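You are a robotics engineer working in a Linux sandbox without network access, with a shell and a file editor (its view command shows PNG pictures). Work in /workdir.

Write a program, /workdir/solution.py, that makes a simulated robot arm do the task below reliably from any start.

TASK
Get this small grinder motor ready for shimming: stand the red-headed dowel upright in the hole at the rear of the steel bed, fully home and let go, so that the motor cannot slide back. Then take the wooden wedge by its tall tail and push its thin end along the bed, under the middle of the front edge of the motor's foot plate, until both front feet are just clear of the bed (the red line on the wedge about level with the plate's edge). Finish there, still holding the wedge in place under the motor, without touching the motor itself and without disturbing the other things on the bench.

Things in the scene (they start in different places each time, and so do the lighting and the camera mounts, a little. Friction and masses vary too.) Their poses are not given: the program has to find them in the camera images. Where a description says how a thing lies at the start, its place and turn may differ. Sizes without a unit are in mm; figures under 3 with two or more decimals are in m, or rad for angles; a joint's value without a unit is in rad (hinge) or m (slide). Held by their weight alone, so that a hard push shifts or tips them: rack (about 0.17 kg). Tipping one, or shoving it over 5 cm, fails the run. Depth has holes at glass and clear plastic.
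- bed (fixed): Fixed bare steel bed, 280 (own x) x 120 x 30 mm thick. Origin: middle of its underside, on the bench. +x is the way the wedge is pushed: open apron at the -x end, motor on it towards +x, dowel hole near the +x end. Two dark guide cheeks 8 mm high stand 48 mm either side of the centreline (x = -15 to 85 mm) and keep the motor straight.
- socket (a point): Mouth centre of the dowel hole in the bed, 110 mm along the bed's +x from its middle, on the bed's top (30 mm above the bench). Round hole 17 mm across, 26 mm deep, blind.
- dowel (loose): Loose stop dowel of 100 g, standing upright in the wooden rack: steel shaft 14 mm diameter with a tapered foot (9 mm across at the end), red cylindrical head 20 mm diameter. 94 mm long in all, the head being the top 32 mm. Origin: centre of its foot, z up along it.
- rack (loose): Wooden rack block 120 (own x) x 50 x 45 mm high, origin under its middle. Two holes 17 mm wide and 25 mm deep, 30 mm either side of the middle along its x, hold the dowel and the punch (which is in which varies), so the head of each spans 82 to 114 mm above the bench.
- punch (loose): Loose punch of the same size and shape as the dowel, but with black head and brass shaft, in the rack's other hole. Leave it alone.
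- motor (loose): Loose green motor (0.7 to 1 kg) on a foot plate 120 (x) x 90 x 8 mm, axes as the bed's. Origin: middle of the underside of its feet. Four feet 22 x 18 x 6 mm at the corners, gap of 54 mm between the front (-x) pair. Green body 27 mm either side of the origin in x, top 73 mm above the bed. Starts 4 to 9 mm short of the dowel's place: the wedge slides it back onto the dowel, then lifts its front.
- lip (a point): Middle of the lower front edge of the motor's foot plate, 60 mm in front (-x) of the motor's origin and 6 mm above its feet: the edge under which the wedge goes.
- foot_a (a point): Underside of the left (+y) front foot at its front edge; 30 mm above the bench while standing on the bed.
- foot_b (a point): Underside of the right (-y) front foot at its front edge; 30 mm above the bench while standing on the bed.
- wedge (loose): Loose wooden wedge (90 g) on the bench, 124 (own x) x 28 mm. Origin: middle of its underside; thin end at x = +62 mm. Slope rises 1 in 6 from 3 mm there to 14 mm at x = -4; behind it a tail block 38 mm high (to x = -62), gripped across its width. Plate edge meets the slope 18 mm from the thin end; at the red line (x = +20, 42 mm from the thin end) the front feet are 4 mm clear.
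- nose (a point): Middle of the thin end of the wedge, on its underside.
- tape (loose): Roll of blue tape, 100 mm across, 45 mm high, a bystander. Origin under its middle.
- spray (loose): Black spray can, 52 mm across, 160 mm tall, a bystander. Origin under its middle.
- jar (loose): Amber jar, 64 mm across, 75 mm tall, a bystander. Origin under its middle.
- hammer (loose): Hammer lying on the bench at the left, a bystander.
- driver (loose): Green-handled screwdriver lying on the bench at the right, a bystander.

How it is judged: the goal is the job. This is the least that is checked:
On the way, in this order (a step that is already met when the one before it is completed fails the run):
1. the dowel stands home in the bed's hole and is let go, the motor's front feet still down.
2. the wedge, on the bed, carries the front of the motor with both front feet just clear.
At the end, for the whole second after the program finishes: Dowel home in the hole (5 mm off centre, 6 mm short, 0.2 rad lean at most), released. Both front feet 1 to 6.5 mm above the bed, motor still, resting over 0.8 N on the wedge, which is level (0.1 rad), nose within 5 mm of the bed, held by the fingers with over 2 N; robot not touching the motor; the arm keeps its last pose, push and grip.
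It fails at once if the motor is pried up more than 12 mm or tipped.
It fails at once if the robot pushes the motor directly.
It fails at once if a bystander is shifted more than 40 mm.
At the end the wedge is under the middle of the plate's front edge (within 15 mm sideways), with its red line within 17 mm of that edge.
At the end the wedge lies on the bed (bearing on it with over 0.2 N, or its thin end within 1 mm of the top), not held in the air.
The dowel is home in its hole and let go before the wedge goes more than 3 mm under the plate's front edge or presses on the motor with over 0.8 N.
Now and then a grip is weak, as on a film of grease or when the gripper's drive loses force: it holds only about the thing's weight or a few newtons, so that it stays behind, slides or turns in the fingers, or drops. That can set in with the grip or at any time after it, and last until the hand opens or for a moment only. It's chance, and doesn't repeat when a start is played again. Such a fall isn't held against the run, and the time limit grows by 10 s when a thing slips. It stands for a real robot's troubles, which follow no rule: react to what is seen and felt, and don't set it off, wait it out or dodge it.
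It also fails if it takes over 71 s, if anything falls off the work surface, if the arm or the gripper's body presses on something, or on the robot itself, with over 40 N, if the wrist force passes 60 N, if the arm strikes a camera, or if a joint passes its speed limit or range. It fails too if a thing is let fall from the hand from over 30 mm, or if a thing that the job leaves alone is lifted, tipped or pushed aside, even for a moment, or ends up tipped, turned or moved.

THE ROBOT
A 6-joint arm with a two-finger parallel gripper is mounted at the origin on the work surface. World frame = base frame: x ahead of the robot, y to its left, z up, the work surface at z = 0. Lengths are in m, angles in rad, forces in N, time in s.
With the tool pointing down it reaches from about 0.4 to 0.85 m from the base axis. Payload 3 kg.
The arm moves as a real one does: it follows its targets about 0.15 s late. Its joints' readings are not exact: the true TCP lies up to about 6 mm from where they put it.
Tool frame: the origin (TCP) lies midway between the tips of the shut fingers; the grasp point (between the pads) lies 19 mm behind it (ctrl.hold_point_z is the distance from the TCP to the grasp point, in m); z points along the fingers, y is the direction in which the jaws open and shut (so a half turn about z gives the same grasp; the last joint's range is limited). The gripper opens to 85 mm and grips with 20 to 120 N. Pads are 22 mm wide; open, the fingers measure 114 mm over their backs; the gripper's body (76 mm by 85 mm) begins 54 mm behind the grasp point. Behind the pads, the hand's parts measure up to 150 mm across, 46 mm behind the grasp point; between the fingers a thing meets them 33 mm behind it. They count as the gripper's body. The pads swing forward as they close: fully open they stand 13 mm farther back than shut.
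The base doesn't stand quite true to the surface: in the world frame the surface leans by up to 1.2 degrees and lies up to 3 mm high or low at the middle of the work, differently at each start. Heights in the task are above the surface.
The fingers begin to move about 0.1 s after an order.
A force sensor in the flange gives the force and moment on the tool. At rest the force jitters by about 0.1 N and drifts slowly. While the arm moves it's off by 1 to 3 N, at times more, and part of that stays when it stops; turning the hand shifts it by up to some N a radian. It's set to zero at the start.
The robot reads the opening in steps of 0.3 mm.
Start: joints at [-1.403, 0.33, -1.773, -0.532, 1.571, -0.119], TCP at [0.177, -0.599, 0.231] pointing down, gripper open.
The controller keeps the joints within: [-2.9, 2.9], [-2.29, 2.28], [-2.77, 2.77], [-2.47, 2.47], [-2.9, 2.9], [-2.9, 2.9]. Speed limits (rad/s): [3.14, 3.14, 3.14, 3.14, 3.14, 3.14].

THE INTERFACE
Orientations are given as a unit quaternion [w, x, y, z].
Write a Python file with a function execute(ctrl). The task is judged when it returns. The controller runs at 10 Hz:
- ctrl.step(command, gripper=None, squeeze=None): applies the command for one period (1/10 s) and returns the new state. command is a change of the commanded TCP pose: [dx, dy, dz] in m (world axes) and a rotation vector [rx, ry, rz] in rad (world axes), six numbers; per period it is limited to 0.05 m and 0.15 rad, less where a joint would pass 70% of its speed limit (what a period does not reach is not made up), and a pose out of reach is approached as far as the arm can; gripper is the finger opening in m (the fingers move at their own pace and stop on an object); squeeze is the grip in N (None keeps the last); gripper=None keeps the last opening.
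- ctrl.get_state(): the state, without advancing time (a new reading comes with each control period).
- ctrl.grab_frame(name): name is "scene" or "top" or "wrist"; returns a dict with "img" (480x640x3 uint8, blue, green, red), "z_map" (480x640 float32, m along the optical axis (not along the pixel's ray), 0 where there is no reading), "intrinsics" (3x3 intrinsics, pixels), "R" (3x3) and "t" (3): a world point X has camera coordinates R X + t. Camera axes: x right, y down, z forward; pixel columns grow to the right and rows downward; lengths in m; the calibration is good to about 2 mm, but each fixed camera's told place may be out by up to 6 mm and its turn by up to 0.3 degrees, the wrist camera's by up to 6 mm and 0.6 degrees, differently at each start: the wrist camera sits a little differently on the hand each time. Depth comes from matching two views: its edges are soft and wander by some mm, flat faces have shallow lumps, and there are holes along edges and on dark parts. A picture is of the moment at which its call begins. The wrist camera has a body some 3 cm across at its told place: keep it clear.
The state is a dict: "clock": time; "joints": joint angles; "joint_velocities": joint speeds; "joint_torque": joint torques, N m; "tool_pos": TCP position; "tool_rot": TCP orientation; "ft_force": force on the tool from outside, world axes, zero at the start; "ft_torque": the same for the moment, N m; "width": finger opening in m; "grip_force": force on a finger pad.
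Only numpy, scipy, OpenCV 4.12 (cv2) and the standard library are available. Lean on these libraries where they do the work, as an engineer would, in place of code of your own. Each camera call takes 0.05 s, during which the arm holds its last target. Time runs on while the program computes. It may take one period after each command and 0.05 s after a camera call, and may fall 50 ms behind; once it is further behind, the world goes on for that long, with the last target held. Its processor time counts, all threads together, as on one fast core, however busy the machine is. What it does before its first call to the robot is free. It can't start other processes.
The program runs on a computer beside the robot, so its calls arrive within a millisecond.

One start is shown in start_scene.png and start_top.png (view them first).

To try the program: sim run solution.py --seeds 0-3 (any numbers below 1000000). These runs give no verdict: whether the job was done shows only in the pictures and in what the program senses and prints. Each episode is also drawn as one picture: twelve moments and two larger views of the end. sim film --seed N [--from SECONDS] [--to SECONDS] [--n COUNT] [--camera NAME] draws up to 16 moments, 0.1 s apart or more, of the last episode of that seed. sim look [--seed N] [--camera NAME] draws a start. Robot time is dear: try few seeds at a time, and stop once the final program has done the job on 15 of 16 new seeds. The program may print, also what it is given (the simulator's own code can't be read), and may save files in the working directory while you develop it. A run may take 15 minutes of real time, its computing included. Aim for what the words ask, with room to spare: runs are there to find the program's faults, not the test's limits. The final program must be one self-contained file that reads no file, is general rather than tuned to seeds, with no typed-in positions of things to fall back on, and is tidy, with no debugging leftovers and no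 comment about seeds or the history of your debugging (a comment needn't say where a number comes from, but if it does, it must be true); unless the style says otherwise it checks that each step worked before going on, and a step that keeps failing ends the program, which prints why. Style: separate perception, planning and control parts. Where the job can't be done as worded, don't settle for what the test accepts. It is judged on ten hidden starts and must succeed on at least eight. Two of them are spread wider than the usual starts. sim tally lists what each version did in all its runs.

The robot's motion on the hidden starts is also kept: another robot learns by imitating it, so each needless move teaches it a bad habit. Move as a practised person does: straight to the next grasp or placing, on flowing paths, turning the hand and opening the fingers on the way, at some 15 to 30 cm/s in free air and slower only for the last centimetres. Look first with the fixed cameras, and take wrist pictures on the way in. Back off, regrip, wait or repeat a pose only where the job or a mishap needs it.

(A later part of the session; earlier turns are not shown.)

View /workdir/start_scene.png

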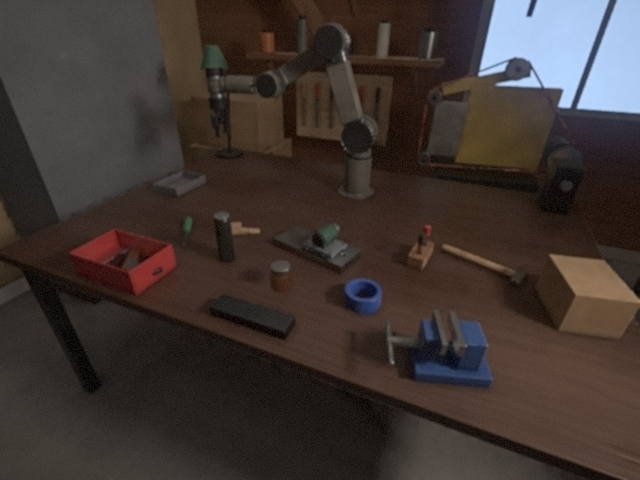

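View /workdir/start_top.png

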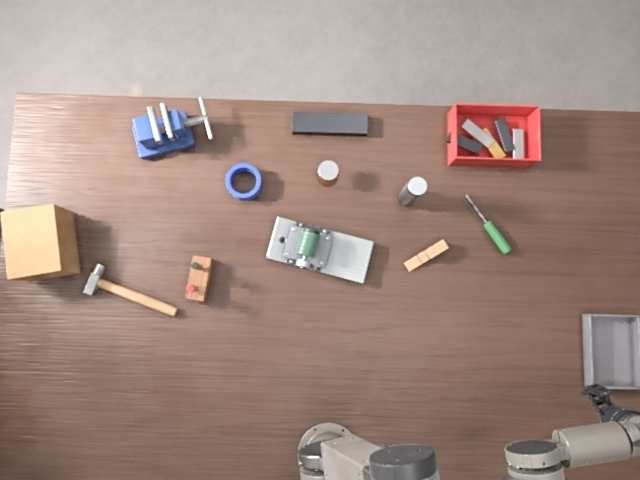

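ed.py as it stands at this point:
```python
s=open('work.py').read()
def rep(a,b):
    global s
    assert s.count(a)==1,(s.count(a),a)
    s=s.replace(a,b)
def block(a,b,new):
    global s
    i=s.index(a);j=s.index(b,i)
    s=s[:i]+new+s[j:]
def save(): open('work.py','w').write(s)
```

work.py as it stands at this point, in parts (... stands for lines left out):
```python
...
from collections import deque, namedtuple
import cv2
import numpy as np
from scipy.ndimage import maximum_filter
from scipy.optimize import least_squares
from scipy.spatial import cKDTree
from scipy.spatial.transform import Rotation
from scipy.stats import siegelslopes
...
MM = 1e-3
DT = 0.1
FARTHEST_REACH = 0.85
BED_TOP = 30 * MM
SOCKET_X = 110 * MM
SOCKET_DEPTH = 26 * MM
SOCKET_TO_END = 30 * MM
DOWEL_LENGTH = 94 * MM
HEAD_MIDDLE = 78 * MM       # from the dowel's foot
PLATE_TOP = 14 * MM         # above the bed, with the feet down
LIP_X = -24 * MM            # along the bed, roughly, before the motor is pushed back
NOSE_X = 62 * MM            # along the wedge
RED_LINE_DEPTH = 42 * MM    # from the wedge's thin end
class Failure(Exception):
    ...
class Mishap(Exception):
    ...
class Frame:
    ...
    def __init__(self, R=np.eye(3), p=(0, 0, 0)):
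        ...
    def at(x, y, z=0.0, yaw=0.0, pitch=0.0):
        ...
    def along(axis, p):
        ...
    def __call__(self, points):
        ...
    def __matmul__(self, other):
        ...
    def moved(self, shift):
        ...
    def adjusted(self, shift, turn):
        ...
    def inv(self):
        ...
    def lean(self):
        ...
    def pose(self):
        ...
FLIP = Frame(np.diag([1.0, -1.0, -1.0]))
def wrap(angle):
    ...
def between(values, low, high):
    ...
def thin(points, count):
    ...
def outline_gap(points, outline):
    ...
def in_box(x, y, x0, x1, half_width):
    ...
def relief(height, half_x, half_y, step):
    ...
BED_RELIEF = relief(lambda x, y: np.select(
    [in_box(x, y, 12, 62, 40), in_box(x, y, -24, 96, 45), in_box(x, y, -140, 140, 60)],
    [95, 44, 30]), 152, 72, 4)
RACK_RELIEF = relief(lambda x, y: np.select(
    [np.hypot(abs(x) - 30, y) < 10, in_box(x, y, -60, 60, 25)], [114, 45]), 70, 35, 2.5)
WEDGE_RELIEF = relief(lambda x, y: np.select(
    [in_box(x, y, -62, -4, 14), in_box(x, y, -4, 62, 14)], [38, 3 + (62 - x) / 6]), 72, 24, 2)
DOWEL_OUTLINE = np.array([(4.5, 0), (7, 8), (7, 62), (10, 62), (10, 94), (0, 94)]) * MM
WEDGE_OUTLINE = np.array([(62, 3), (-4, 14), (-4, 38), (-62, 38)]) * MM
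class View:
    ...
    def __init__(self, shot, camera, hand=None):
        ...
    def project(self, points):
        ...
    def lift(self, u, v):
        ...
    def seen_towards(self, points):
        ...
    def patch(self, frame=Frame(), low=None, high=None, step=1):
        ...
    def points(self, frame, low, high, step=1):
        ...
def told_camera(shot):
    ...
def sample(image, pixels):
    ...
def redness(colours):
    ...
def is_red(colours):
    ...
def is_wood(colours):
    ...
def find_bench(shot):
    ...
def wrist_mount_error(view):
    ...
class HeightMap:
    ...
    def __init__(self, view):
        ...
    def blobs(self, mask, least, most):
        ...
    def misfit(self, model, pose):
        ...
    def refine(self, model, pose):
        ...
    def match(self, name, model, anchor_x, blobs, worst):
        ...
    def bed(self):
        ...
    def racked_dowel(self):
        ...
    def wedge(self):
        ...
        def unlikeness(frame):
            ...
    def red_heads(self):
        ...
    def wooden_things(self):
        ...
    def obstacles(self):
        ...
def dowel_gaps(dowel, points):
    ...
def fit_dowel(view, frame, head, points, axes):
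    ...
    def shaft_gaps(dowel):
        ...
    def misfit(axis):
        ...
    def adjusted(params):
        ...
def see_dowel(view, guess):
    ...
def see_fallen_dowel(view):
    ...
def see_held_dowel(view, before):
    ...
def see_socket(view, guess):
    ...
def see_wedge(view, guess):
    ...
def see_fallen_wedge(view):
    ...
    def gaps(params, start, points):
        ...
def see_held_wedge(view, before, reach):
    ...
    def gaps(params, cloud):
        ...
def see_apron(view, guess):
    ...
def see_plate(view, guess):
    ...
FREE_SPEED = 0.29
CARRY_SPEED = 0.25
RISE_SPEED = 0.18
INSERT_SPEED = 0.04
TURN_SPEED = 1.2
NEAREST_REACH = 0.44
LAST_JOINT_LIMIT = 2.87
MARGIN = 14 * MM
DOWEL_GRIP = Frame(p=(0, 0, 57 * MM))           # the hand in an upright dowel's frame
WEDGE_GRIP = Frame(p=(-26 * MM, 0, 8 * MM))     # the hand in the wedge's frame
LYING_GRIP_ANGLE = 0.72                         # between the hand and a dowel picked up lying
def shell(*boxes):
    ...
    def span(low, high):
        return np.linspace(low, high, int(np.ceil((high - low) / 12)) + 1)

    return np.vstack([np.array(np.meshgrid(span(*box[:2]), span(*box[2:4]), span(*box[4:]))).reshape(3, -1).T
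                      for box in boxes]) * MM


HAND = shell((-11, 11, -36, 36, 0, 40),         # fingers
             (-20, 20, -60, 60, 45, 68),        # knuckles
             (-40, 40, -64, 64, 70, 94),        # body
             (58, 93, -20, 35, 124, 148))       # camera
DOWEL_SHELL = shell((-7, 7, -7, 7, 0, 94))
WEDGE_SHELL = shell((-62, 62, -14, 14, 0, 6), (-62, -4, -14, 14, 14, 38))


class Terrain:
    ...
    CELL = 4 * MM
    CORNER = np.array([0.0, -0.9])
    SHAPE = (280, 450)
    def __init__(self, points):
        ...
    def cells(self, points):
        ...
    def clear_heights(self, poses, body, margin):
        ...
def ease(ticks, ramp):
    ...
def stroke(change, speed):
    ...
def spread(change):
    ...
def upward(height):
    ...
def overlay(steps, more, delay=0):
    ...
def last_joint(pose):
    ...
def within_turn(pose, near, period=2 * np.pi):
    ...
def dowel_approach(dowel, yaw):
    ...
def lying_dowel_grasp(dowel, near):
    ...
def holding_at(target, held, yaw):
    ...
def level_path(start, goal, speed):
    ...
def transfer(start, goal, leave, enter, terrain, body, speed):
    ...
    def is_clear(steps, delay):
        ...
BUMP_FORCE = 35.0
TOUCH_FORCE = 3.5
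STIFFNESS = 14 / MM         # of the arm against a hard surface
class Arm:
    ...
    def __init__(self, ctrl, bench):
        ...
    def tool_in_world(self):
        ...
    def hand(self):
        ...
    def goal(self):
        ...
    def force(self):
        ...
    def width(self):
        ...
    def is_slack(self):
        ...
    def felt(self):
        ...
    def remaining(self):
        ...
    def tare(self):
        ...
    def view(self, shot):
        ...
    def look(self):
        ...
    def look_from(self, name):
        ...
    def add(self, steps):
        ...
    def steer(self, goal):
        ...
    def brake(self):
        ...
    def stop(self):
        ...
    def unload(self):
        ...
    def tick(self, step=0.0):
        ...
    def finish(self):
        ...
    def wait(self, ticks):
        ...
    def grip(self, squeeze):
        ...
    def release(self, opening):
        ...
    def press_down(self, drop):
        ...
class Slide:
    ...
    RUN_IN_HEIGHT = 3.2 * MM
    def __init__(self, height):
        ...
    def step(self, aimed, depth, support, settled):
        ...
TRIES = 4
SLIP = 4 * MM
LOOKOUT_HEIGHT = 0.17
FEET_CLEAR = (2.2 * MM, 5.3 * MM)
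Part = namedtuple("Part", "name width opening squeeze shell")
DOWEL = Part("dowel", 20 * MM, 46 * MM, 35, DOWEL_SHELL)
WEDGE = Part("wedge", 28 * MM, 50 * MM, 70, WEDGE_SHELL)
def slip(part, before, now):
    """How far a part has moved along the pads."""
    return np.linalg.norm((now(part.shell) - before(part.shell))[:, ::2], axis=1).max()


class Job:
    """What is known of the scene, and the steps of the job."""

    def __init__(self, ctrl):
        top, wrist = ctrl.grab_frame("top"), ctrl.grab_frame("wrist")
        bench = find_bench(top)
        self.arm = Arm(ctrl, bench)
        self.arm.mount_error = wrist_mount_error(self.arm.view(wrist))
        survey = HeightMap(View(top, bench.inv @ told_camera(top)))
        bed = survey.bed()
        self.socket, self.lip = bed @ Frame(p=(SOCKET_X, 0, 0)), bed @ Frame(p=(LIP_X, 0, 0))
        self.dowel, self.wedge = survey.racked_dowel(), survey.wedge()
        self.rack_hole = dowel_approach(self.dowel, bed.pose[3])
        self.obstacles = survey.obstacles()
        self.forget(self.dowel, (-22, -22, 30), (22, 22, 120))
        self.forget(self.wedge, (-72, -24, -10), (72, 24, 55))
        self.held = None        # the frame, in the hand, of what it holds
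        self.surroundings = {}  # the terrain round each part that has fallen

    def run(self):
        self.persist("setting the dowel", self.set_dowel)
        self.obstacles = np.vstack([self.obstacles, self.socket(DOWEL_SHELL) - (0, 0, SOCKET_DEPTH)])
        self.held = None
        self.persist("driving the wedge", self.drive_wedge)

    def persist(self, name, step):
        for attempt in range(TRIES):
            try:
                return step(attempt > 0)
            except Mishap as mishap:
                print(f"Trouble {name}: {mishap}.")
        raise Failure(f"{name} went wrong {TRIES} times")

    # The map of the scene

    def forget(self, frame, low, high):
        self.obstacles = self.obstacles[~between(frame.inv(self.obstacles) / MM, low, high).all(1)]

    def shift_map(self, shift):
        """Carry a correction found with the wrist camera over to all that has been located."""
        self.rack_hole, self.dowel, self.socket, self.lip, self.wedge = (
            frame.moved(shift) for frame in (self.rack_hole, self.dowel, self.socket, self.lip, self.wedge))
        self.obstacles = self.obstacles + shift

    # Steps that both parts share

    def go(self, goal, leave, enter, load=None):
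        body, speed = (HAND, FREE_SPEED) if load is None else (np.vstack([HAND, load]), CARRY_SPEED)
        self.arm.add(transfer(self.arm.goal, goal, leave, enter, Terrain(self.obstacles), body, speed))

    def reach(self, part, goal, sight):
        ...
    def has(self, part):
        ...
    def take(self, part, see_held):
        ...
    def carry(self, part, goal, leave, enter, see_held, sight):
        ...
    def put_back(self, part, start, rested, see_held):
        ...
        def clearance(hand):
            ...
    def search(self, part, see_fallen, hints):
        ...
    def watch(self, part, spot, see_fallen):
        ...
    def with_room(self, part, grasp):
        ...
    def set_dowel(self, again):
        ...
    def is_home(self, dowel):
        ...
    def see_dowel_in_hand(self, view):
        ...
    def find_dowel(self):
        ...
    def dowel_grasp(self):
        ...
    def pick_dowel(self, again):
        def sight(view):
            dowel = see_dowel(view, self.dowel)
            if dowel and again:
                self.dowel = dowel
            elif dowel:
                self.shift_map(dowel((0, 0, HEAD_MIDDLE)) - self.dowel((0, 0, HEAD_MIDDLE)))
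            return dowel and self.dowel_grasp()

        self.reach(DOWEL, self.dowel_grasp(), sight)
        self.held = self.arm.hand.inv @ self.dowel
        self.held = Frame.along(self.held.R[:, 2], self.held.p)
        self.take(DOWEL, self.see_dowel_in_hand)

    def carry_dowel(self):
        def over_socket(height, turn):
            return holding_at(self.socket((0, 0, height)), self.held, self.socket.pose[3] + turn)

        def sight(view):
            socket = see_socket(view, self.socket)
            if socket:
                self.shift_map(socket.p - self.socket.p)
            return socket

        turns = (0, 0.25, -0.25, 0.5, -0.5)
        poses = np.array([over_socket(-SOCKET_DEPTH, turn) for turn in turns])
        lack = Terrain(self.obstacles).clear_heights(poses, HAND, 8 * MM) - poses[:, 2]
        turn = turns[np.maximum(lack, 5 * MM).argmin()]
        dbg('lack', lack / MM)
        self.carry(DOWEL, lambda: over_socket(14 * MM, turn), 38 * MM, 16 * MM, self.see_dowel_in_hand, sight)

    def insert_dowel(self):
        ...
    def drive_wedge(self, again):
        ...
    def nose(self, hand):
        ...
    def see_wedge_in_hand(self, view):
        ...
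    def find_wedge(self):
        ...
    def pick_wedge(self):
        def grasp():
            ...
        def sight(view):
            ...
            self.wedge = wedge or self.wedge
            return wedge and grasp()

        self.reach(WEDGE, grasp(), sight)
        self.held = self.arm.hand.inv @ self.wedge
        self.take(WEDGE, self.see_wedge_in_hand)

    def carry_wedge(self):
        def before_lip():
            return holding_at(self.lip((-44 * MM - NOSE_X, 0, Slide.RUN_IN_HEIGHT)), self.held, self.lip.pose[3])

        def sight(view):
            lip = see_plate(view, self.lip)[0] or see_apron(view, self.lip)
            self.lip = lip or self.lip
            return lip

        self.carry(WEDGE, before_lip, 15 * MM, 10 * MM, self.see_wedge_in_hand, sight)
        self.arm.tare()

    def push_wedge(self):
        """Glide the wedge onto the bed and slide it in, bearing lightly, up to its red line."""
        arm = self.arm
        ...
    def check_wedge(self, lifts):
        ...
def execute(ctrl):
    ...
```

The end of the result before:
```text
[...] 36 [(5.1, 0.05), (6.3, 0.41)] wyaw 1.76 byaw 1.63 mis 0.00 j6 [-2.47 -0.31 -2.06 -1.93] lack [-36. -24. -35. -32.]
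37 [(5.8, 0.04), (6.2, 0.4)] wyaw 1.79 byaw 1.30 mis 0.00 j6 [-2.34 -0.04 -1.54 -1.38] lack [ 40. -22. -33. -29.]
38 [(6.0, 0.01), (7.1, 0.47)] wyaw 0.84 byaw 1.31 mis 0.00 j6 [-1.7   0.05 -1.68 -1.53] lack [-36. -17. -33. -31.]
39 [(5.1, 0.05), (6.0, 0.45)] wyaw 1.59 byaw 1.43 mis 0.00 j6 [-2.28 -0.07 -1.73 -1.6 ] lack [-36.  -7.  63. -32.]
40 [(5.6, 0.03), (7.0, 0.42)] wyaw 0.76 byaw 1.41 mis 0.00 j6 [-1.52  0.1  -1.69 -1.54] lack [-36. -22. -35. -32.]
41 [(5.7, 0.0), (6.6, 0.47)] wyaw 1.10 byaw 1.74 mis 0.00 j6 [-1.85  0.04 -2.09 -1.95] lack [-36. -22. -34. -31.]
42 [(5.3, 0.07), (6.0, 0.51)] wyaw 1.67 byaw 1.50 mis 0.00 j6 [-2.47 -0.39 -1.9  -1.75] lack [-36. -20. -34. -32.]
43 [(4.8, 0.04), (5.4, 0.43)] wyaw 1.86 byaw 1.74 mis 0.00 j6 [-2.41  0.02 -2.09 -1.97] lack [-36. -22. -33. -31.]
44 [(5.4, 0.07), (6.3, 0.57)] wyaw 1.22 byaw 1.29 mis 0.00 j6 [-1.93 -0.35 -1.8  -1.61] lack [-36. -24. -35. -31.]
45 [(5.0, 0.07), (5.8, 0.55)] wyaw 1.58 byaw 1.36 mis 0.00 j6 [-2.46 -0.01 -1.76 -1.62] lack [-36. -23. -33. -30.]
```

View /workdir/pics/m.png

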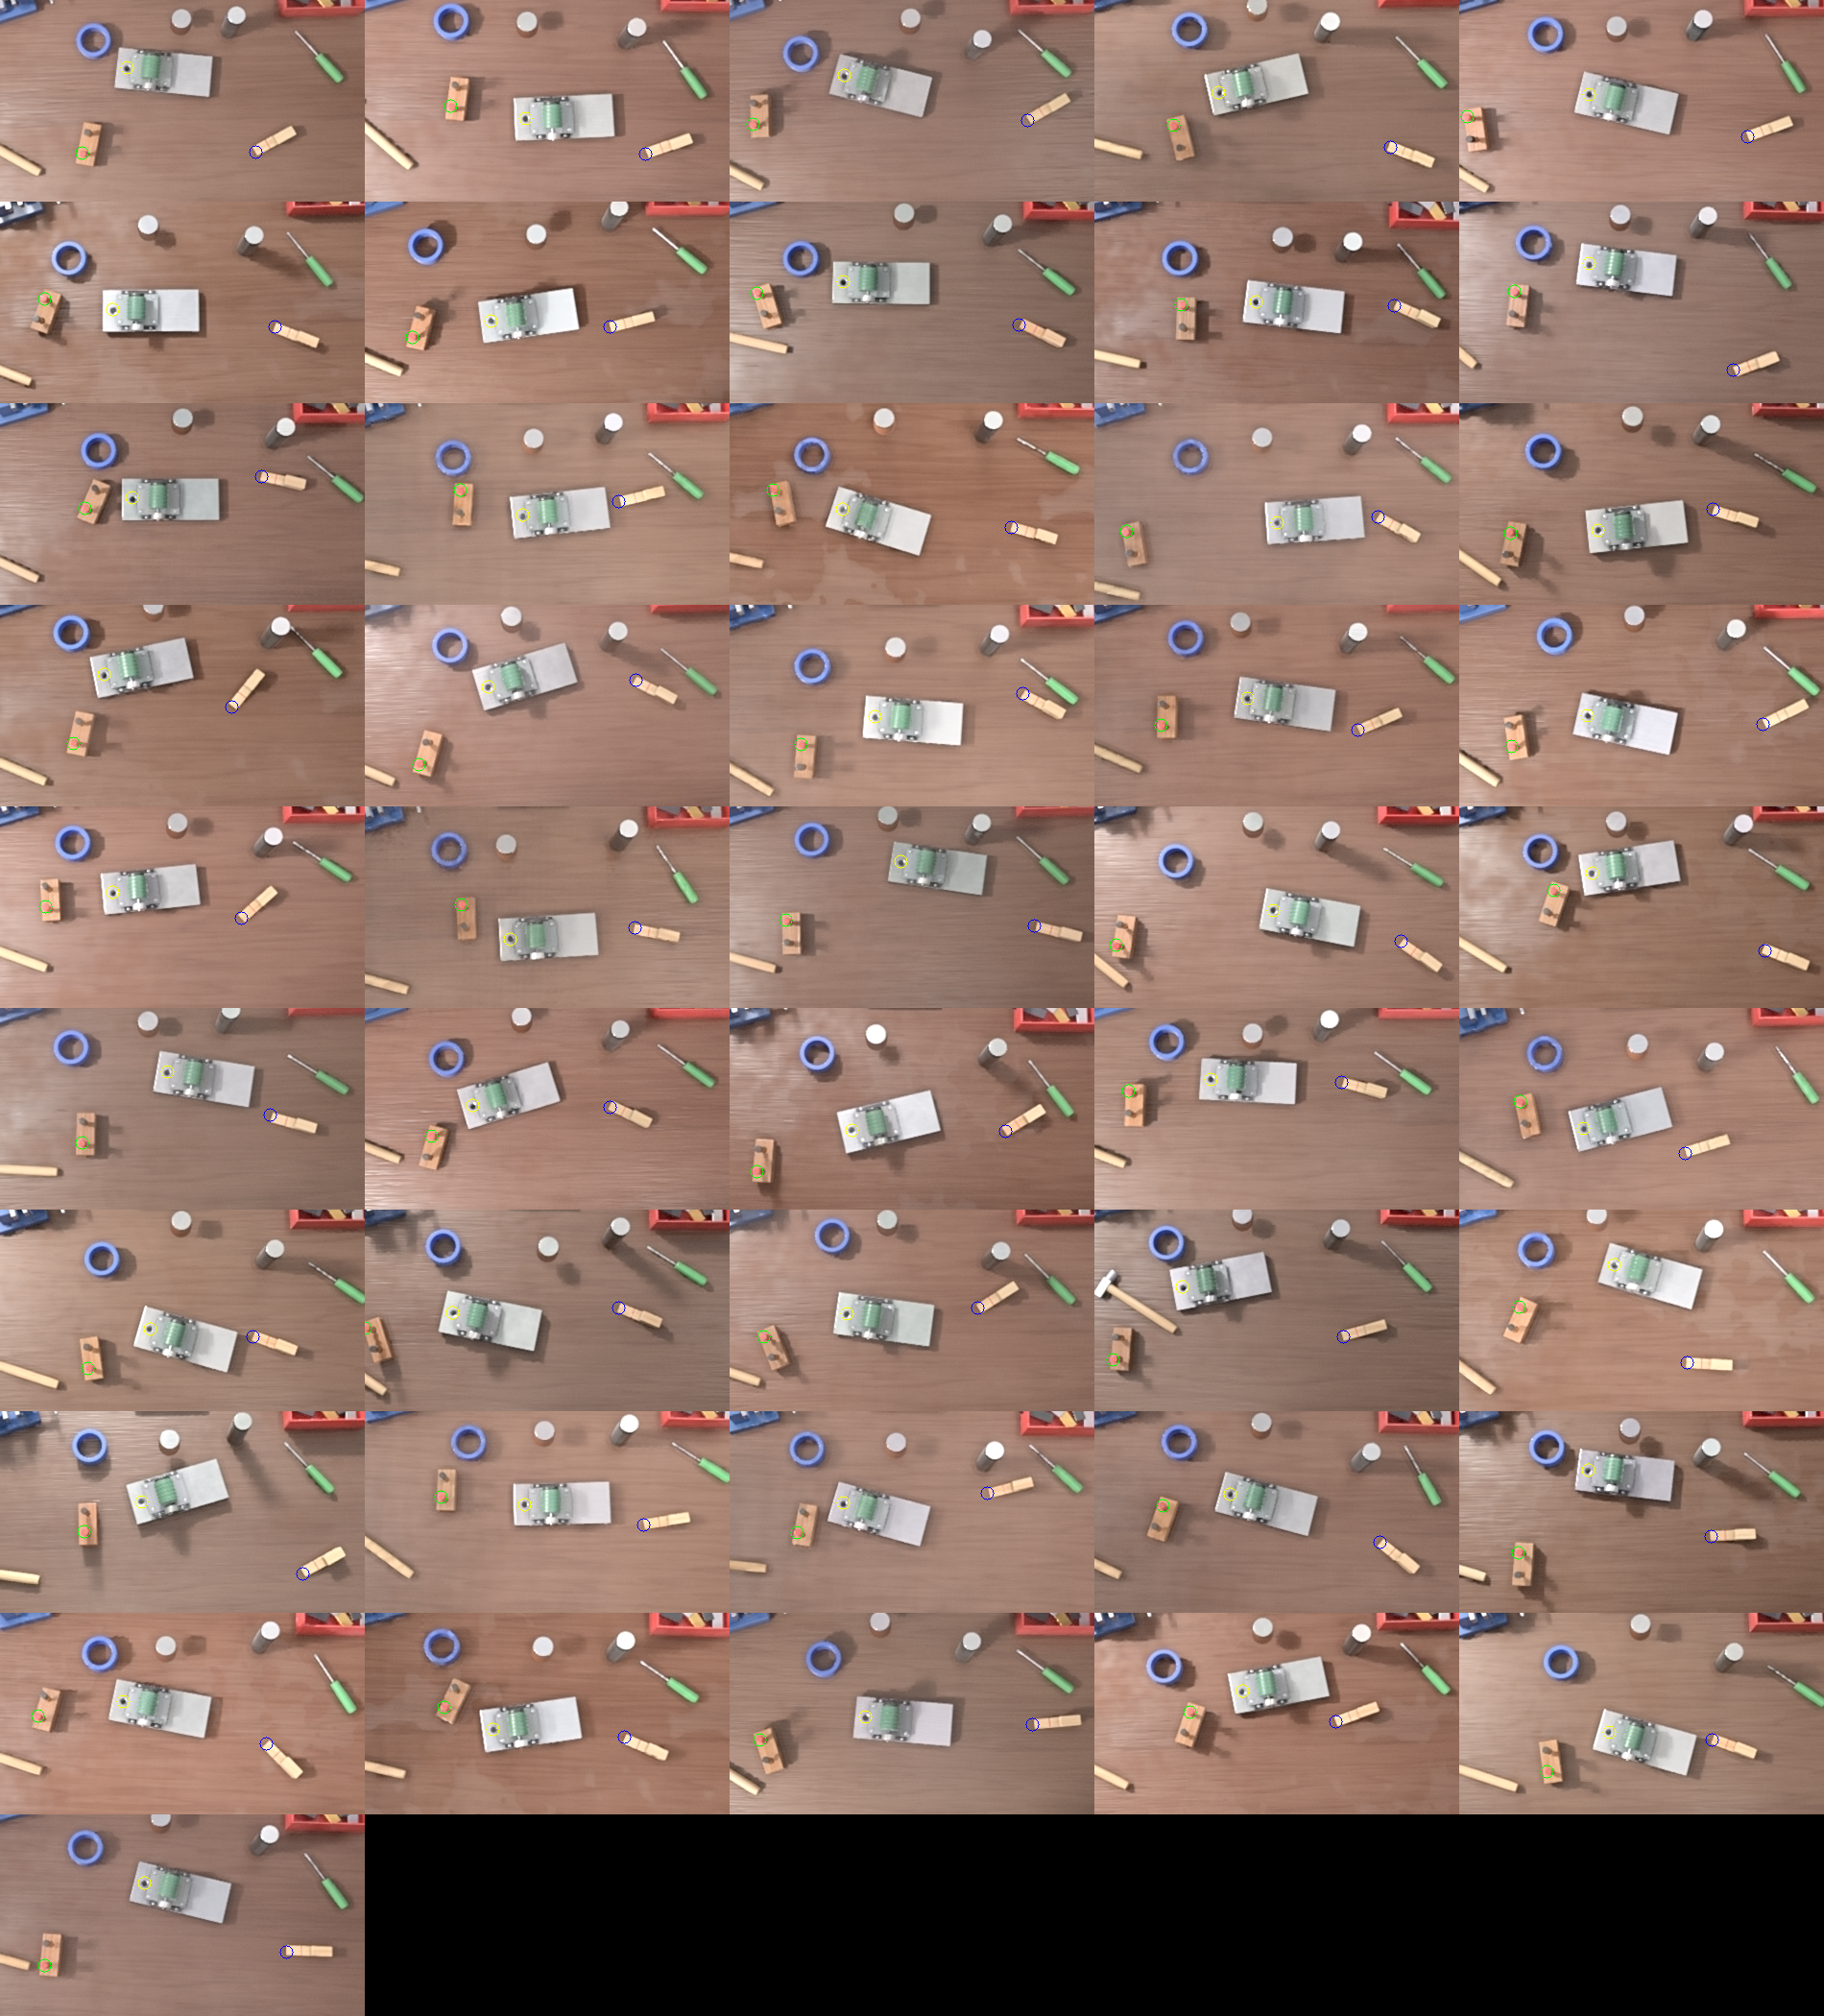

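```bash
cd /workdir; cat > t9.py <<'E'
exec(open('t8.py').read().split('ims=[]')[0])
S=shots(22);j=Job(C(D[32]))
for k in (1,3,5,20,-3):
    j.arm.state=S[k][2];v=j.arm.view(S[k][1]);P,_=v.points(v.hand,(-45,-90,0),(45,90,100))
    print(round(S[k][2]['width'],3),[(z,round(P[between(P[:,2],z*MM,z*MM+.01),1].max(initial=0)*1e3),round(-P[between(P[:,2],z*MM,z*MM+.01),1].min(initial=0)*1e3),round(P[between(P[:,2],z*MM,z*MM+.01),0].max(initial=0)*1e3)) for z in range(10,90,10)])
for i,d in enumerate(D):
    j=Job(C(d));O=j.obstacles;T=O[(O[:,2]>.145)&(O[:,1]<0)&(O[:,1]>-.45)&(O[:,0]>.55)&(O[:,0]<.9)];c=np.r_[np.median(T[:,:2],0),0]
    a=(j.wedge@WEDGE_GRIP).inv(c)[:2]*1e3;b=(j.lip@Frame(p=(-.132,0,0))).inv(c)[:2]*1e3
    if min(np.linalg.norm(a),np.linalg.norm(b))<150: print(i,'can in hand frame at grasp',a.round(),'at run-in',b.round())
E
python3 t9.py
```

```text
0.085 [(10, 88, 87, 12), (20, 89, 76, 12), (30, 89, 67, 12), (40, 90, 64, 12), (50, 90, 58, 15), (60, 84, 51, 16), (70, 78, 43, 19), (80, 40, 36, 18)]
0.046 [(10, 69, 89, 12), (20, 67, 85, 12), (30, 83, 78, 12), (40, 82, 69, 14), (50, 78, 62, 15), (60, 73, 52, 18), (70, 66, 33, 19), (80, 27, 26, 19)]
0.019 [(10, 63, 90, 12), (20, 88, 76, 12), (30, 76, 73, 12), (40, 78, 63, 14), (50, 73, 56, 14), (60, 67, 50, 18), (70, 60, 44, 19), (80, 21, 21, 18)]
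0.054 [(10, 90, 89, 34), (20, 90, 78, 34), (30, 90, 74, 34), (40, 90, 65, 34), (50, 90, 57, 34), (60, 85, 55, 31), (70, 80, 37, 25), (80, 29, 28, 18)]
0.027 [(10, 87, 79, 23), (20, 84, 81, 23), (30, 76, 74, 23), (40, 75, 67, 15), (50, 69, 58, 15), (60, 69, 51, 18), (70, 63, 44, 19), (80, 23, 23, 18)]
3 can in hand frame at grasp [ 394. -227.] at run-in [-69. -99.]
9 can in hand frame at grasp [  67. -424.] at run-in [ -40. -145.]
10 can in hand frame at grasp [  85. -108.] at run-in [-147. -177.]
15 can in hand frame at grasp [-129.  -45.] at run-in [-224.   -4.]
16 can in hand frame at grasp [213. -39.] at run-in [-106.  -22.]
20 can in hand frame at grasp [ -92. -113.] at run-in [-189.  -85.]
22 can in hand frame at grasp [ 332. -212.] at run-in [  66. -113.]
32 can in hand frame at grasp [  -8. -101.] at run-in [-129. -215.]
34 can in hand frame at grasp [  63. -349.] at run-in [  30. -136.]
35 can in hand frame at grasp [  37. -453.] at run-in [ -60. -111.]
37 can in hand frame at grasp [ 79. -86.] at run-in [-107. -233.]
39 can in hand frame at grasp [ 105. -224.] at run-in [-64. -74.]
43 can in hand frame at grasp [ -25. -197.] at run-in [-79. -71.]
```

```bash
cd /workdir; cat > e10.py <<'E'
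from ed import *
rep('''             (-20, 20, -60, 60, 45, 68),        # knuckles
             (-40, 40, -64, 64, 70, 94),        # body''','''             (-16, 16, -70, 70, 48, 96),        # knuckles
             (-38, 38, -44, 44, 70, 94),        # body''')
block('    def carry_wedge(','        def sight(view):\n            lip','''    def carry_wedge(self):
        def before_lip(run_in):
            target = self.lip((-run_in - NOSE_X, 0, Slide.RUN_IN_HEIGHT))
            return holding_at(target, self.held, self.lip.pose[3])

''')
rep('''        self.carry(WEDGE, before_lip, 15''','''        run_in = self.roomiest(before_lip, (44 * MM, 32 * MM, 20 * MM))
        self.carry(WEDGE, lambda: before_lip(run_in), 15''')
block('        turns = (0, 0.25','        self.carry(DOWEL','''        turn = self.roomiest(lambda turn: over_socket(-SOCKET_DEPTH, turn), (0, 0.25, -0.25, 0.5, -0.5))
''')
rep('''    # Steps that both''','''    def roomiest(self, pose, choices):
        """The first choice for which pose(choice) leaves the hand room, or else the least cramped."""
        poses = np.array([pose(choice) for choice in choices])
        lack = Terrain(self.obstacles).clear_heights(poses, HAND, 8 * MM) - poses[:, 2]
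        dbg('lack', lack / MM)
        return choices[np.maximum(lack, 10 * MM).argmin()]

    # Steps that both''')
save()
E
python3 e10.py; sed -n '/^class Arm/,$p' work.py
```

```text
class Arm:
    """Streams a queue of pose steps to the robot. Moves and corrections add up in the queue."""

    def __init__(self, ctrl, bench):
        self.ctrl, self.bench = ctrl, bench
        self.state = ctrl.get_state()
        self.sent = self.tool_in_world()
        self.target = self.hand.pose
        self.queue = np.zeros((0, 5))
        self.forces = deque([self.force], maxlen=8)
        self.zero = self.force
        self.mount_error = np.zeros(3)
        self.opening = self.squeeze = None

    def tool_in_world(self):
        turn = Rotation.from_quat(np.roll(self.state["tool_rot"], -1))
        return Frame(turn.as_matrix(), self.state["tool_pos"])

    @property
    def hand(self):
        return self.bench.inv @ self.tool_in_world() @ FLIP

    @property
    def goal(self):
        return self.target + self.queue.sum(0)

    @property
    def force(self):
        return np.asarray(self.state["ft_force"])

    @property
    def width(self):
        return self.state["width"]

    @property
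    def is_slack(self):
        return self.state["grip_force"] < 10

    @property
    def felt(self):
        return self.force - self.zero

    def remaining(self):
        """How far the hand still has to go: across (turns included) and down."""
        rest = self.hand.pose - self.goal
        rest[3] = wrap(rest[3])
        return spread(rest), rest[2]

    def tare(self):
        """Take the present force reading as no contact; its offset wanders as the arm moves."""
        self.zero = np.mean(list(self.forces)[-3:], 0)

    def view(self, shot):
        camera = self.bench.inv @ told_camera(shot)
        return View(shot, camera.moved(self.hand.R @ self.mount_error), self.hand)

    def look(self):
        self.state = self.ctrl.get_state()
        return self.view(self.ctrl.grab_frame("wrist"))

    def look_from(self, name):
        shot = self.ctrl.grab_frame(name)
        return View(shot, self.bench.inv @ told_camera(shot))

    def add(self, steps):
        """Start a move as the one in progress dies away."""
        self.queue = overlay(self.queue, steps, max(0, len(self.queue) - 2))

    def steer(self, goal):
        """Bend the move in progress so that it ends at goal."""
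        change = goal - self.goal
        ticks = 3 if np.hypot(spread(change), change[2]) < 4 * MM else 5
        self.queue = overlay(self.queue, np.outer(ease(ticks, ticks), change))

    def brake(self):
        """Drop the rest of the move and come smoothly to rest."""
        self.queue = np.outer([0.6, 0.2], self.queue[:1].sum(0))
        self.finish()

    def stop(self):
        """Drop the rest of the move."""
        self.queue = self.queue[:0]

    def unload(self):
        """Stop, and give up whatever part of the last target the hand has not reached."""
        self.stop()
        self.target[:3] = self.hand.p

    def tick(self, step=0.0):
        self.target = self.target + self.queue[:1].sum(0) + step
        self.queue = self.queue[1:]
        wanted = self.bench @ Frame.at(*self.target) @ FLIP
        shift = wanted.p - self.sent.p
        turn = Rotation.from_matrix(wanted.R @ self.sent.R.T).as_rotvec()
        shift *= 0.045 / max(np.linalg.norm(shift), 0.045)
        turn *= 0.145 / max(np.linalg.norm(turn), 0.145)
        self.sent = Frame(Rotation.from_rotvec(turn).as_matrix() @ self.sent.R, self.sent.p + shift)
        self.state = self.ctrl.step(np.r_[shift, turn], gripper=self.opening, squeeze=self.squeeze)
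        jolt = self.force - np.median(self.forces, 0)
        self.forces.append(self.force)
        if np.linalg.norm(jolt) > BUMP_FORCE:
            self.unload()
            self.forces = deque([self.force], maxlen=8)
            self.tick(np.r_[MM * jolt / np.linalg.norm(jolt), 0, 0])
            self.forces = deque([self.force - jolt / 2], maxlen=8)
            raise Mishap("the hand met something in its way")

    def finish(self):
        while len(self.queue):
            self.tick()

    def wait(self, ticks):
        for _ in range(ticks):
            self.tick()

    def grip(self, squeeze):
        """Close the fingers until they stop."""
        self.opening, self.squeeze = 0.0, squeeze
        for count in range(15):
            before = self.width
            self.tick()
            if count >= 2 and abs(self.width - before) < 0.7 * MM:
                break

    def release(self, opening):
        """Open the fingers, waiting only until they are well off the thing."""
        self.opening = opening
        for _ in range(10):
            if self.width > opening - 14 * MM:
                break
            self.tick()

    def press_down(self, drop):
        """Lower what is held by about drop, until it is felt to rest or gets away, giving way
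        to pushes from the side."""
        self.tare()
        width = self.width
        self.add(stroke(upward(min(0, self.target[2] - self.goal[2] - drop)), INSERT_SPEED))
        floor = self.goal[2] - 4 * MM
        while self.target[2] > floor:
            felt = self.felt
            if felt[2] > TOUCH_FORCE + np.linalg.norm(felt[:2]) or self.width < width - 4 * MM:
                self.unload()
                return
            aside = 0.3 * (felt[:2] - np.clip(felt[:2], -3, 3)) / STIFFNESS
            self.tick(np.r_[aside, min(0, -0.5 * MM - self.queue[:1, 2].sum()), 0, 0])


class Slide:
    """Control of the wedge's push. Sticky joints make the hand dip by millimetres as a move
    changes direction, so it runs in level, comes down on a shallow slope and yields to force."""

    RUN_IN_HEIGHT = 3.2 * MM

    def __init__(self, height):
        self.advance, self.give, self.height = 0.0, 0.0, 0.0
        self.landed = height < MM

    def step(self, aimed, depth, support, settled):
        """The next step (along, across, up) for a wedge aimed at (depth, offset, height)."""
        fastest = (6 * MM if aimed[0] < -22 * MM else 3.8 * MM) * np.clip((24 - support) / 16, 0.25, 1)
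        self.advance = np.clip(min(0.6 * (depth - aimed[0]) + 0.4 * MM, self.advance + 3 * MM), 0, fastest)
        across = np.clip(-0.3 * aimed[1], -MM, MM) if aimed[0] < 16 * MM else 0

        slope = np.clip(-0.16 * (aimed[0] + self.advance + 3 * MM), 0, self.RUN_IN_HEIGHT)
        self.landed = self.landed or support > 4 or slope == 0 or self.advance < 0.5 * MM
        if self.landed:
            # Near the end, a target left above the bed would let the wedge creep up off it.
            wanted = 13 if aimed[0] > 30 * MM and self.height > -0.3 * MM else 6
            self.height = np.clip(self.height + 0.025 * MM * np.clip(support - wanted, -10, 12), -4 * MM, 4 * MM)
        else:
            self.height = slope
        self.give += 0.6 * (0.08 * MM * max(support, 0) - self.give)
        rise = 0.85 * (self.height + self.give - aimed[2]) if settled else 0
        return np.array([self.advance, across, np.clip(rise, -1.2 * MM, 1.5 * MM)])


# --------------------------------------------------------------------------------------- job

TRIES = 4
SLIP = 4 * MM
LOOKOUT_HEIGHT = 0.17
FEET_CLEAR = (2.2 * MM, 5.3 * MM)

Part = namedtuple("Part", "name width opening squeeze shell")
DOWEL = Part("dowel", 20 * MM, 46 * MM, 35, DOWEL_SHELL)
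WEDGE = Part("wedge", 28 * MM, 50 * MM, 70, WEDGE_SHELL)


def slip(part, before, now):
    """How far a part has moved along the pads."""
    return np.linalg.norm((now(part.shell) - before(part.shell))[:, ::2], axis=1).max()


class Job:
    """What is known of the scene, and the steps of the job."""

    def __init__(self, ctrl):
        top, wrist = ctrl.grab_frame("top"), ctrl.grab_frame("wrist")
        bench = find_bench(top)
        self.arm = Arm(ctrl, bench)
        self.arm.mount_error = wrist_mount_error(self.arm.view(wrist))
        survey = HeightMap(View(top, bench.inv @ told_camera(top)))
        bed = survey.bed()
        self.socket, self.lip = bed @ Frame(p=(SOCKET_X, 0, 0)), bed @ Frame(p=(LIP_X, 0, 0))
        self.dowel, self.wedge = survey.racked_dowel(), survey.wedge()
        self.rack_hole = dowel_approach(self.dowel, bed.pose[3])
        self.obstacles = survey.obstacles()
        self.forget(self.dowel, (-22, -22, 30), (22, 22, 120))
        self.forget(self.wedge, (-72, -24, -10), (72, 24, 55))
        self.held = None        # the frame, in the hand, of what it holds
        self.surroundings = {}  # the terrain round each part that has fallen

    def run(self):
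        self.persist("setting the dowel", self.set_dowel)
        self.obstacles = np.vstack([self.obstacles, self.socket(DOWEL_SHELL) - (0, 0, SOCKET_DEPTH)])
        self.held = None
        self.persist("driving the wedge", self.drive_wedge)

    def persist(self, name, step):
        for attempt in range(TRIES):
            try:
                return step(attempt > 0)
            except Mishap as mishap:
                print(f"Trouble {name}: {mishap}.")
        raise Failure(f"{name} went wrong {TRIES} times")

    # The map of the scene

    def forget(self, frame, low, high):
        self.obstacles = self.obstacles[~between(frame.inv(self.obstacles) / MM, low, high).all(1)]

    def shift_map(self, shift):
        """Carry a correction found with the wrist camera over to all that has been located."""
        self.rack_hole, self.dowel, self.socket, self.lip, self.wedge = (
            frame.moved(shift) for frame in (self.rack_hole, self.dowel, self.socket, self.lip, self.wedge))
        self.obstacles = self.obstacles + shift

    def roomiest(self, pose, choices):
        """The first choice for which pose(choice) leaves the hand room, or else the least cramped."""
        poses = np.array([pose(choice) for choice in choices])
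        lack = Terrain(self.obstacles).clear_heights(poses, HAND, 8 * MM) - poses[:, 2]
        dbg('lack', lack / MM)
        return choices[np.maximum(lack, 10 * MM).argmin()]

    # Steps that both parts share

    def go(self, goal, leave, enter, load=None):
        body, speed = (HAND, FREE_SPEED) if load is None else (np.vstack([HAND, load]), CARRY_SPEED)
        self.arm.add(transfer(self.arm.goal, goal, leave, enter, Terrain(self.obstacles), body, speed))

    def reach(self, part, goal, sight):
        """Move to a grasp, correcting it by sight (view -> grasp or None) on the way in."""
        arm = self.arm
        arm.opening = part.opening
        above = arm.goal[2] - goal[2]
        if spread(goal - arm.goal) < 15 * MM and above < 65 * MM:
            arm.add(stroke(goal - arm.goal, 0.1))
            arm.finish()
            return
        self.go(goal, max(0, 45 * MM - above), 62 * MM)
        gates = [50 * MM, 12 * MM]
        while len(arm.queue):
            arm.tick()
            across, down = arm.remaining()
            if not gates or across > gates[0]:
                continue
            if down > 38 * MM:
                goal = sight(arm.look())
                dbg('sight', part.name, goal is not None and (goal - arm.goal) / MM, across, down)
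                if goal is not None:
                    arm.steer(goal)
                    gates.pop(0)
            elif len(gates) == 2 and arm.queue[:, 2].max(initial=0) < 0.5 * MM:
                arm.stop()
                raise Mishap(f"the {part.name} is not where it was expected")

    def has(self, part):
        return self.arm.opening == 0 and abs(self.arm.width - part.width) < 4.5 * MM

    def take(self, part, see_held):
        self.arm.tare()
        self.arm.grip(part.squeeze)
        self.held = self.has(part) and see_held(self.arm.look())
        dbg('take', self.arm.width, self.arm.state['grip_force'], self.held and self.held.pose / MM)
        if not self.held:
            self.arm.release(part.opening)
            raise Mishap(f"the fingers did not close on the {part.name}")

    def carry(self, part, goal, leave, enter, see_held, sight):
        """Carry a part to goal(), following its slips and correcting by sight on the way in."""
        arm = self.arm
        start, rested, gripped = arm.hand.p, (arm.hand @ self.held)(part.shell)[:, 2].min(), self.held
        self.go(goal(), leave, enter, self.held(part.shell))
        rises, gates, looked = [8 * MM, 22 * MM], [60 * MM, 16 * MM], 0
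        for count in range(120):
            arm.tick()
            if not self.has(part):
                arm.brake()
                raise Mishap(f"the {part.name} slipped out of the fingers")
            moved = arm.hand.p - start
            lifting = np.linalg.norm(moved[:2]) < 6 * MM
            near = gates and arm.remaining()[0] < gates[0]
            risen = rises and moved[2] > rises[0]
            if near or risen or count - looked > 6:
                view, looked, rises = arm.look(), count, [rise for rise in rises if rise > moved[2]]
                self.held = see_held(view) or self.held
                slipped = slip(part, gripped, self.held) > SLIP
                dbg('carry', self.held.pose / MM, slipped, arm.state['grip_force'])
                if lifting and not near and (slipped or arm.is_slack):
                    self.put_back(part, start, rested, see_held)
                    raise Mishap(f"the {part.name} slid in the fingers")
                sighted = near and sight(view)
                if sighted:
                    gates.pop(0)
                if sighted or slipped:
                    gripped = self.held
                    dbg('steer', (goal() - arm.goal) / MM, (arm.hand.p - arm.goal[:3]) / MM)
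                    arm.steer(goal())
            if not gates and len(arm.queue) <= 3:
                return
            if near and not len(arm.queue) and np.hypot(*arm.remaining()) < 4 * MM:
                break
        if len(gates) == 2:
            raise Failure(f"the {part.name}'s place is not to be seen")

    def put_back(self, part, start, rested, see_held):
        """Let go of a part that slid as it was lifted, lowering it first if it has come up."""
        def clearance(hand):
            return (hand @ self.held)(part.shell)[:, 2].min() - rested

        arm = self.arm
        arm.stop()
        arm.steer(np.r_[start[:2], arm.goal[2:]])
        if clearance(arm.hand) > 4 * MM:
            arm.finish()
            self.held = see_held(arm.look()) or self.held
            if self.has(part):
                arm.press_down(clearance(Frame.at(*arm.goal)))
        arm.release(part.opening)
        arm.finish()

    def search(self, part, see_fallen, hints):
        """Find a part that got away, first below the hand and then where a fixed camera hints."""
        arm = self.arm
        found = self.watch(part, arm.goal[:2], see_fallen)
        if found:
            return found
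        spots = [blob[:, :2].mean(0) for name in ("top", "scene") for blob in hints(HeightMap(arm.look_from(name)))]
        spots = sorted((spot for spot in spots if 0.36 < np.linalg.norm(spot) < FARTHEST_REACH),
                       key=lambda spot: np.linalg.norm(spot - arm.goal[:2]))
        for spot in spots[:3]:
            found = self.watch(part, spot, see_fallen)
            if found:
                return found
        raise Failure(f"the {part.name} got away and is not to be found lying so that it can be picked up")

    def watch(self, part, spot, see_fallen):
        """Look down from over a spot until the part, if it is there, has come to rest."""
        arm = self.arm
        self.go(within_turn(np.r_[spot, LOOKOUT_HEIGHT, arm.goal[3], 0], arm.goal[3]), 0, 0)
        arm.finish()
        found = None
        for count in range(12):
            arm.wait(2)
            view = arm.look()
            before, found = found, see_fallen(view)
            dbg('search', found and (found.pose / MM, found.lean))
            if not found and not before and count > 0:
                return None
            if found and before and np.linalg.norm(found.p - before.p) < 2 * MM:
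                break
        if found:
            around = HeightMap(view).obstacles()
            gaps = cKDTree(found(part.shell)).query(around, distance_upper_bound=0.02)[0]
            self.surroundings[part.name] = Terrain(around[gaps > 14 * MM])
        return found

    def with_room(self, part, grasp):
        """The grasp of a fallen part, raised a little if the hand would meet what lies round it."""
        if part.name not in self.surroundings:
            return grasp
        lack = self.surroundings[part.name].clear_heights([grasp], HAND, 2 * MM)[0] - grasp[2]
        dbg('room', lack)
        if lack > 9 * MM:
            raise Failure(f"the {part.name} has fallen where the hand has no room to take it")
        return grasp + upward(max(lack, 0))

    # The dowel

    def set_dowel(self, again):
        if again and not self.has(DOWEL):
            self.find_dowel()
            if self.is_home(self.dowel):
                return
        if not self.has(DOWEL):
            self.pick_dowel(again)
        self.carry_dowel()
        self.insert_dowel()

    def is_home(self, dowel):
        foot = self.socket.inv(dowel.p)
        return np.linalg.norm(foot[:2]) < 6 * MM and foot[2] < 3 * MM - SOCKET_DEPTH and dowel.lean < 0.2

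    def see_dowel_in_hand(self, view):
        return see_held_dowel(view, self.held)

    def find_dowel(self):
        self.arm.release(DOWEL.opening)
        self.arm.wait(2)
        view = self.arm.look()
        for hole in (self.socket.moved((0, 0, -SOCKET_DEPTH)), self.rack_hole):
            dowel = see_dowel(view, hole)
            if dowel and dowel.lean < 0.3 and np.linalg.norm(dowel.p - hole.p) < 12 * MM:
                self.dowel = dowel
                return
        self.dowel = self.search(DOWEL, see_fallen_dowel, HeightMap.red_heads)

    def dowel_grasp(self):
        """The jaws shut over the hole that a dowel stands in, so that they right it if it leans."""
        yaw = self.socket.pose[3]
        if self.dowel.lean > 0.35:
            return self.with_room(DOWEL, lying_dowel_grasp(self.dowel, yaw))
        head = self.dowel((0, 0, HEAD_MIDDLE)) - (0, 0, HEAD_MIDDLE)
        hole = min(self.rack_hole, self.socket, key=lambda frame: np.linalg.norm(frame.p - head))
        foot = hole.inv(head)
        if np.linalg.norm(foot[:2]) < 16 * MM:
            foot[1] = 0
        return within_turn((hole @ Frame(p=foot) @ DOWEL_GRIP).pose, yaw - 0.5, np.pi)

    def pick_dowel(self, again):
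        def sight(view):
            dowel = see_dowel(view, self.dowel)
            if dowel and again:
                self.dowel = dowel
            elif dowel:
                self.shift_map(dowel((0, 0, HEAD_MIDDLE)) - self.dowel((0, 0, HEAD_MIDDLE)))
            return dowel and self.dowel_grasp()

        self.reach(DOWEL, self.dowel_grasp(), sight)
        self.held = self.arm.hand.inv @ self.dowel
        self.held = Frame.along(self.held.R[:, 2], self.held.p)
        self.take(DOWEL, self.see_dowel_in_hand)

    def carry_dowel(self):
        def over_socket(height, turn):
            return holding_at(self.socket((0, 0, height)), self.held, self.socket.pose[3] + turn)

        def sight(view):
            socket = see_socket(view, self.socket)
            if socket:
                self.shift_map(socket.p - self.socket.p)
            return socket

        turn = self.roomiest(lambda turn: over_socket(-SOCKET_DEPTH, turn), (0, 0.25, -0.25, 0.5, -0.5))
        self.carry(DOWEL, lambda: over_socket(14 * MM, turn), 38 * MM, 16 * MM, self.see_dowel_in_hand, sight)

    def insert_dowel(self):
        arm = self.arm
        arm.press_down(self.socket.inv((Frame.at(*arm.target) @ self.held).p)[2] + SOCKET_DEPTH)
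        self.held = self.see_dowel_in_hand(arm.look()) or self.held
        dbg('inserted', self.socket.inv((arm.hand @ self.held).p) / MM, self.held.pose / MM)
        if self.has(DOWEL) and self.socket.inv((arm.hand @ self.held).p)[2] > -15 * MM:
            arm.add(stroke(upward(25 * MM), 0.1))
            arm.finish()
            raise Mishap("the dowel did not go into the hole")
        arm.release(DOWEL.opening)
        dowel = see_dowel(arm.look(), self.socket.moved((0, 0, -SOCKET_DEPTH)))
        dbg('released', dowel and (self.socket.inv(dowel.p) / MM, dowel.lean))
        if not dowel or not self.is_home(dowel):
            raise Mishap("the dowel is not seen to be home")

    # The wedge

    def drive_wedge(self, again):
        if again and not self.has(WEDGE):
            self.find_wedge()
        if not self.has(WEDGE):
            self.pick_wedge()
        nose = self.nose(self.arm.hand)
        if nose[0] < -55 * MM or abs(nose[1]) > 12 * MM or abs(nose[2]) > 6 * MM:
            self.carry_wedge()
        self.push_wedge()

    def nose(self, hand):
        """How far the held wedge's thin end is under the plate and off its middle, and how far
        the wedge's middle is above the bed."""
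        wedge = self.lip.inv @ hand @ self.held
        return np.r_[wedge((NOSE_X, 0, 0))[:2], wedge.p[2]]

    def see_wedge_in_hand(self, view):
        nose = self.nose(view.hand)
        covered = max(nose[0] + 5 * MM, 0) if abs(nose[1]) < 45 * MM else 0
        return see_held_wedge(view, self.held, NOSE_X - covered)

    def find_wedge(self):
        arm = self.arm
        arm.release(WEDGE.opening)
        arm.wait(2)
        view = arm.look()
        between_fingers = self.held and self.see_wedge_in_hand(view)
        self.wedge = ((between_fingers and view.hand @ between_fingers) or see_wedge(view, self.wedge)
                      or self.search(WEDGE, see_fallen_wedge, HeightMap.wooden_things))

    def pick_wedge(self):
        def grasp():
            return self.with_room(WEDGE, within_turn((self.wedge @ WEDGE_GRIP).pose, self.lip.pose[3]))

        def sight(view):
            wedge = see_wedge(view, self.wedge) if self.wedge.lean < 0.08 else see_fallen_wedge(view)
            self.wedge = wedge or self.wedge
            return wedge and grasp()

        self.reach(WEDGE, grasp(), sight)
        self.held = self.arm.hand.inv @ self.wedge
        self.take(WEDGE, self.see_wedge_in_hand)

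    def carry_wedge(self):
        def before_lip(run_in):
            target = self.lip((-run_in - NOSE_X, 0, Slide.RUN_IN_HEIGHT))
            return holding_at(target, self.held, self.lip.pose[3])

        def sight(view):
            lip = see_plate(view, self.lip)[0] or see_apron(view, self.lip)
            self.lip = lip or self.lip
            return lip

        run_in = self.roomiest(before_lip, (44 * MM, 32 * MM, 20 * MM))
        self.carry(WEDGE, lambda: before_lip(run_in), 15 * MM, 10 * MM, self.see_wedge_in_hand, sight)
        self.arm.tare()

    def push_wedge(self):
        """Glide the wedge onto the bed and slide it in, bearing lightly, up to its red line."""
        arm = self.arm
        gripped, slide, steady = self.held, Slide(self.nose(self.arm.hand)[2]), 0
        for _ in range(70):
            view = arm.look()
            held = self.see_wedge_in_hand(view)
            lip, lifts = see_plate(view, self.lip)
            self.held, self.lip = held or self.held, lip or self.lip
            nose, aimed = self.nose(arm.hand), self.nose(Frame.at(*arm.goal))
            if _ % 2 == 0: dbg('push', nose / MM, aimed / MM, bool(held), lip and lifts / MM, arm.felt, slide.height / MM, slide.give / MM)
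            if not self.has(WEDGE):
                raise Mishap("the wedge slipped out of the fingers")
            if nose[2] < 2 * MM and not len(arm.queue) and (
                    slip(WEDGE, gripped, self.held) > SLIP or self.held.lean > 0.12):
                arm.unload()
                arm.release(WEDGE.opening)
                raise Mishap("the wedge slid in the fingers")
            if np.linalg.norm(arm.felt[:2]) > 30:
                arm.unload()
                raise Failure("the wedge jams under the motor")
            bearing = arm.felt[2] > (1.5 if aimed[2] < 0.6 * MM else 9)
            steady = steady + 1 if bearing and nose[0] > RED_LINE_DEPTH - 2.5 * MM else 0
            if steady >= 3 and held and lip:
                return self.check_wedge(lifts)

            depth = RED_LINE_DEPTH
            if nose[0] < 0 and nose[2] > 2.4 * MM:
                depth = -4 * MM
            elif not held or (not lip and aimed[0] > 15 * MM):
                depth = aimed[0] - MM
            elif lip and lifts.max() > FEET_CLEAR[1] - MM:
                depth = nose[0]
            step = slide.step(aimed, depth, arm.felt[2], settled=not len(arm.queue))
            arm.tick(np.r_[self.lip.R @ step, 0, 0])
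        raise Mishap("the wedge does not get home")

    def check_wedge(self, lifts):
        if self.arm.is_slack:
            self.arm.release(WEDGE.opening)
            raise Mishap("the grip on the wedge has gone slack")
        if not between(lifts, *FEET_CLEAR).all():
            raise Failure(f"the red line is at the edge but the front feet are {(lifts / MM).round(1)} mm up")
        print(f"Done: the dowel is home and the front feet are {lifts.mean() / MM:.1f} mm clear.")


def execute(ctrl):
    try:
        Job(ctrl).run()
    except Failure as reason:
        print(f"Stopped: {reason}.")
```

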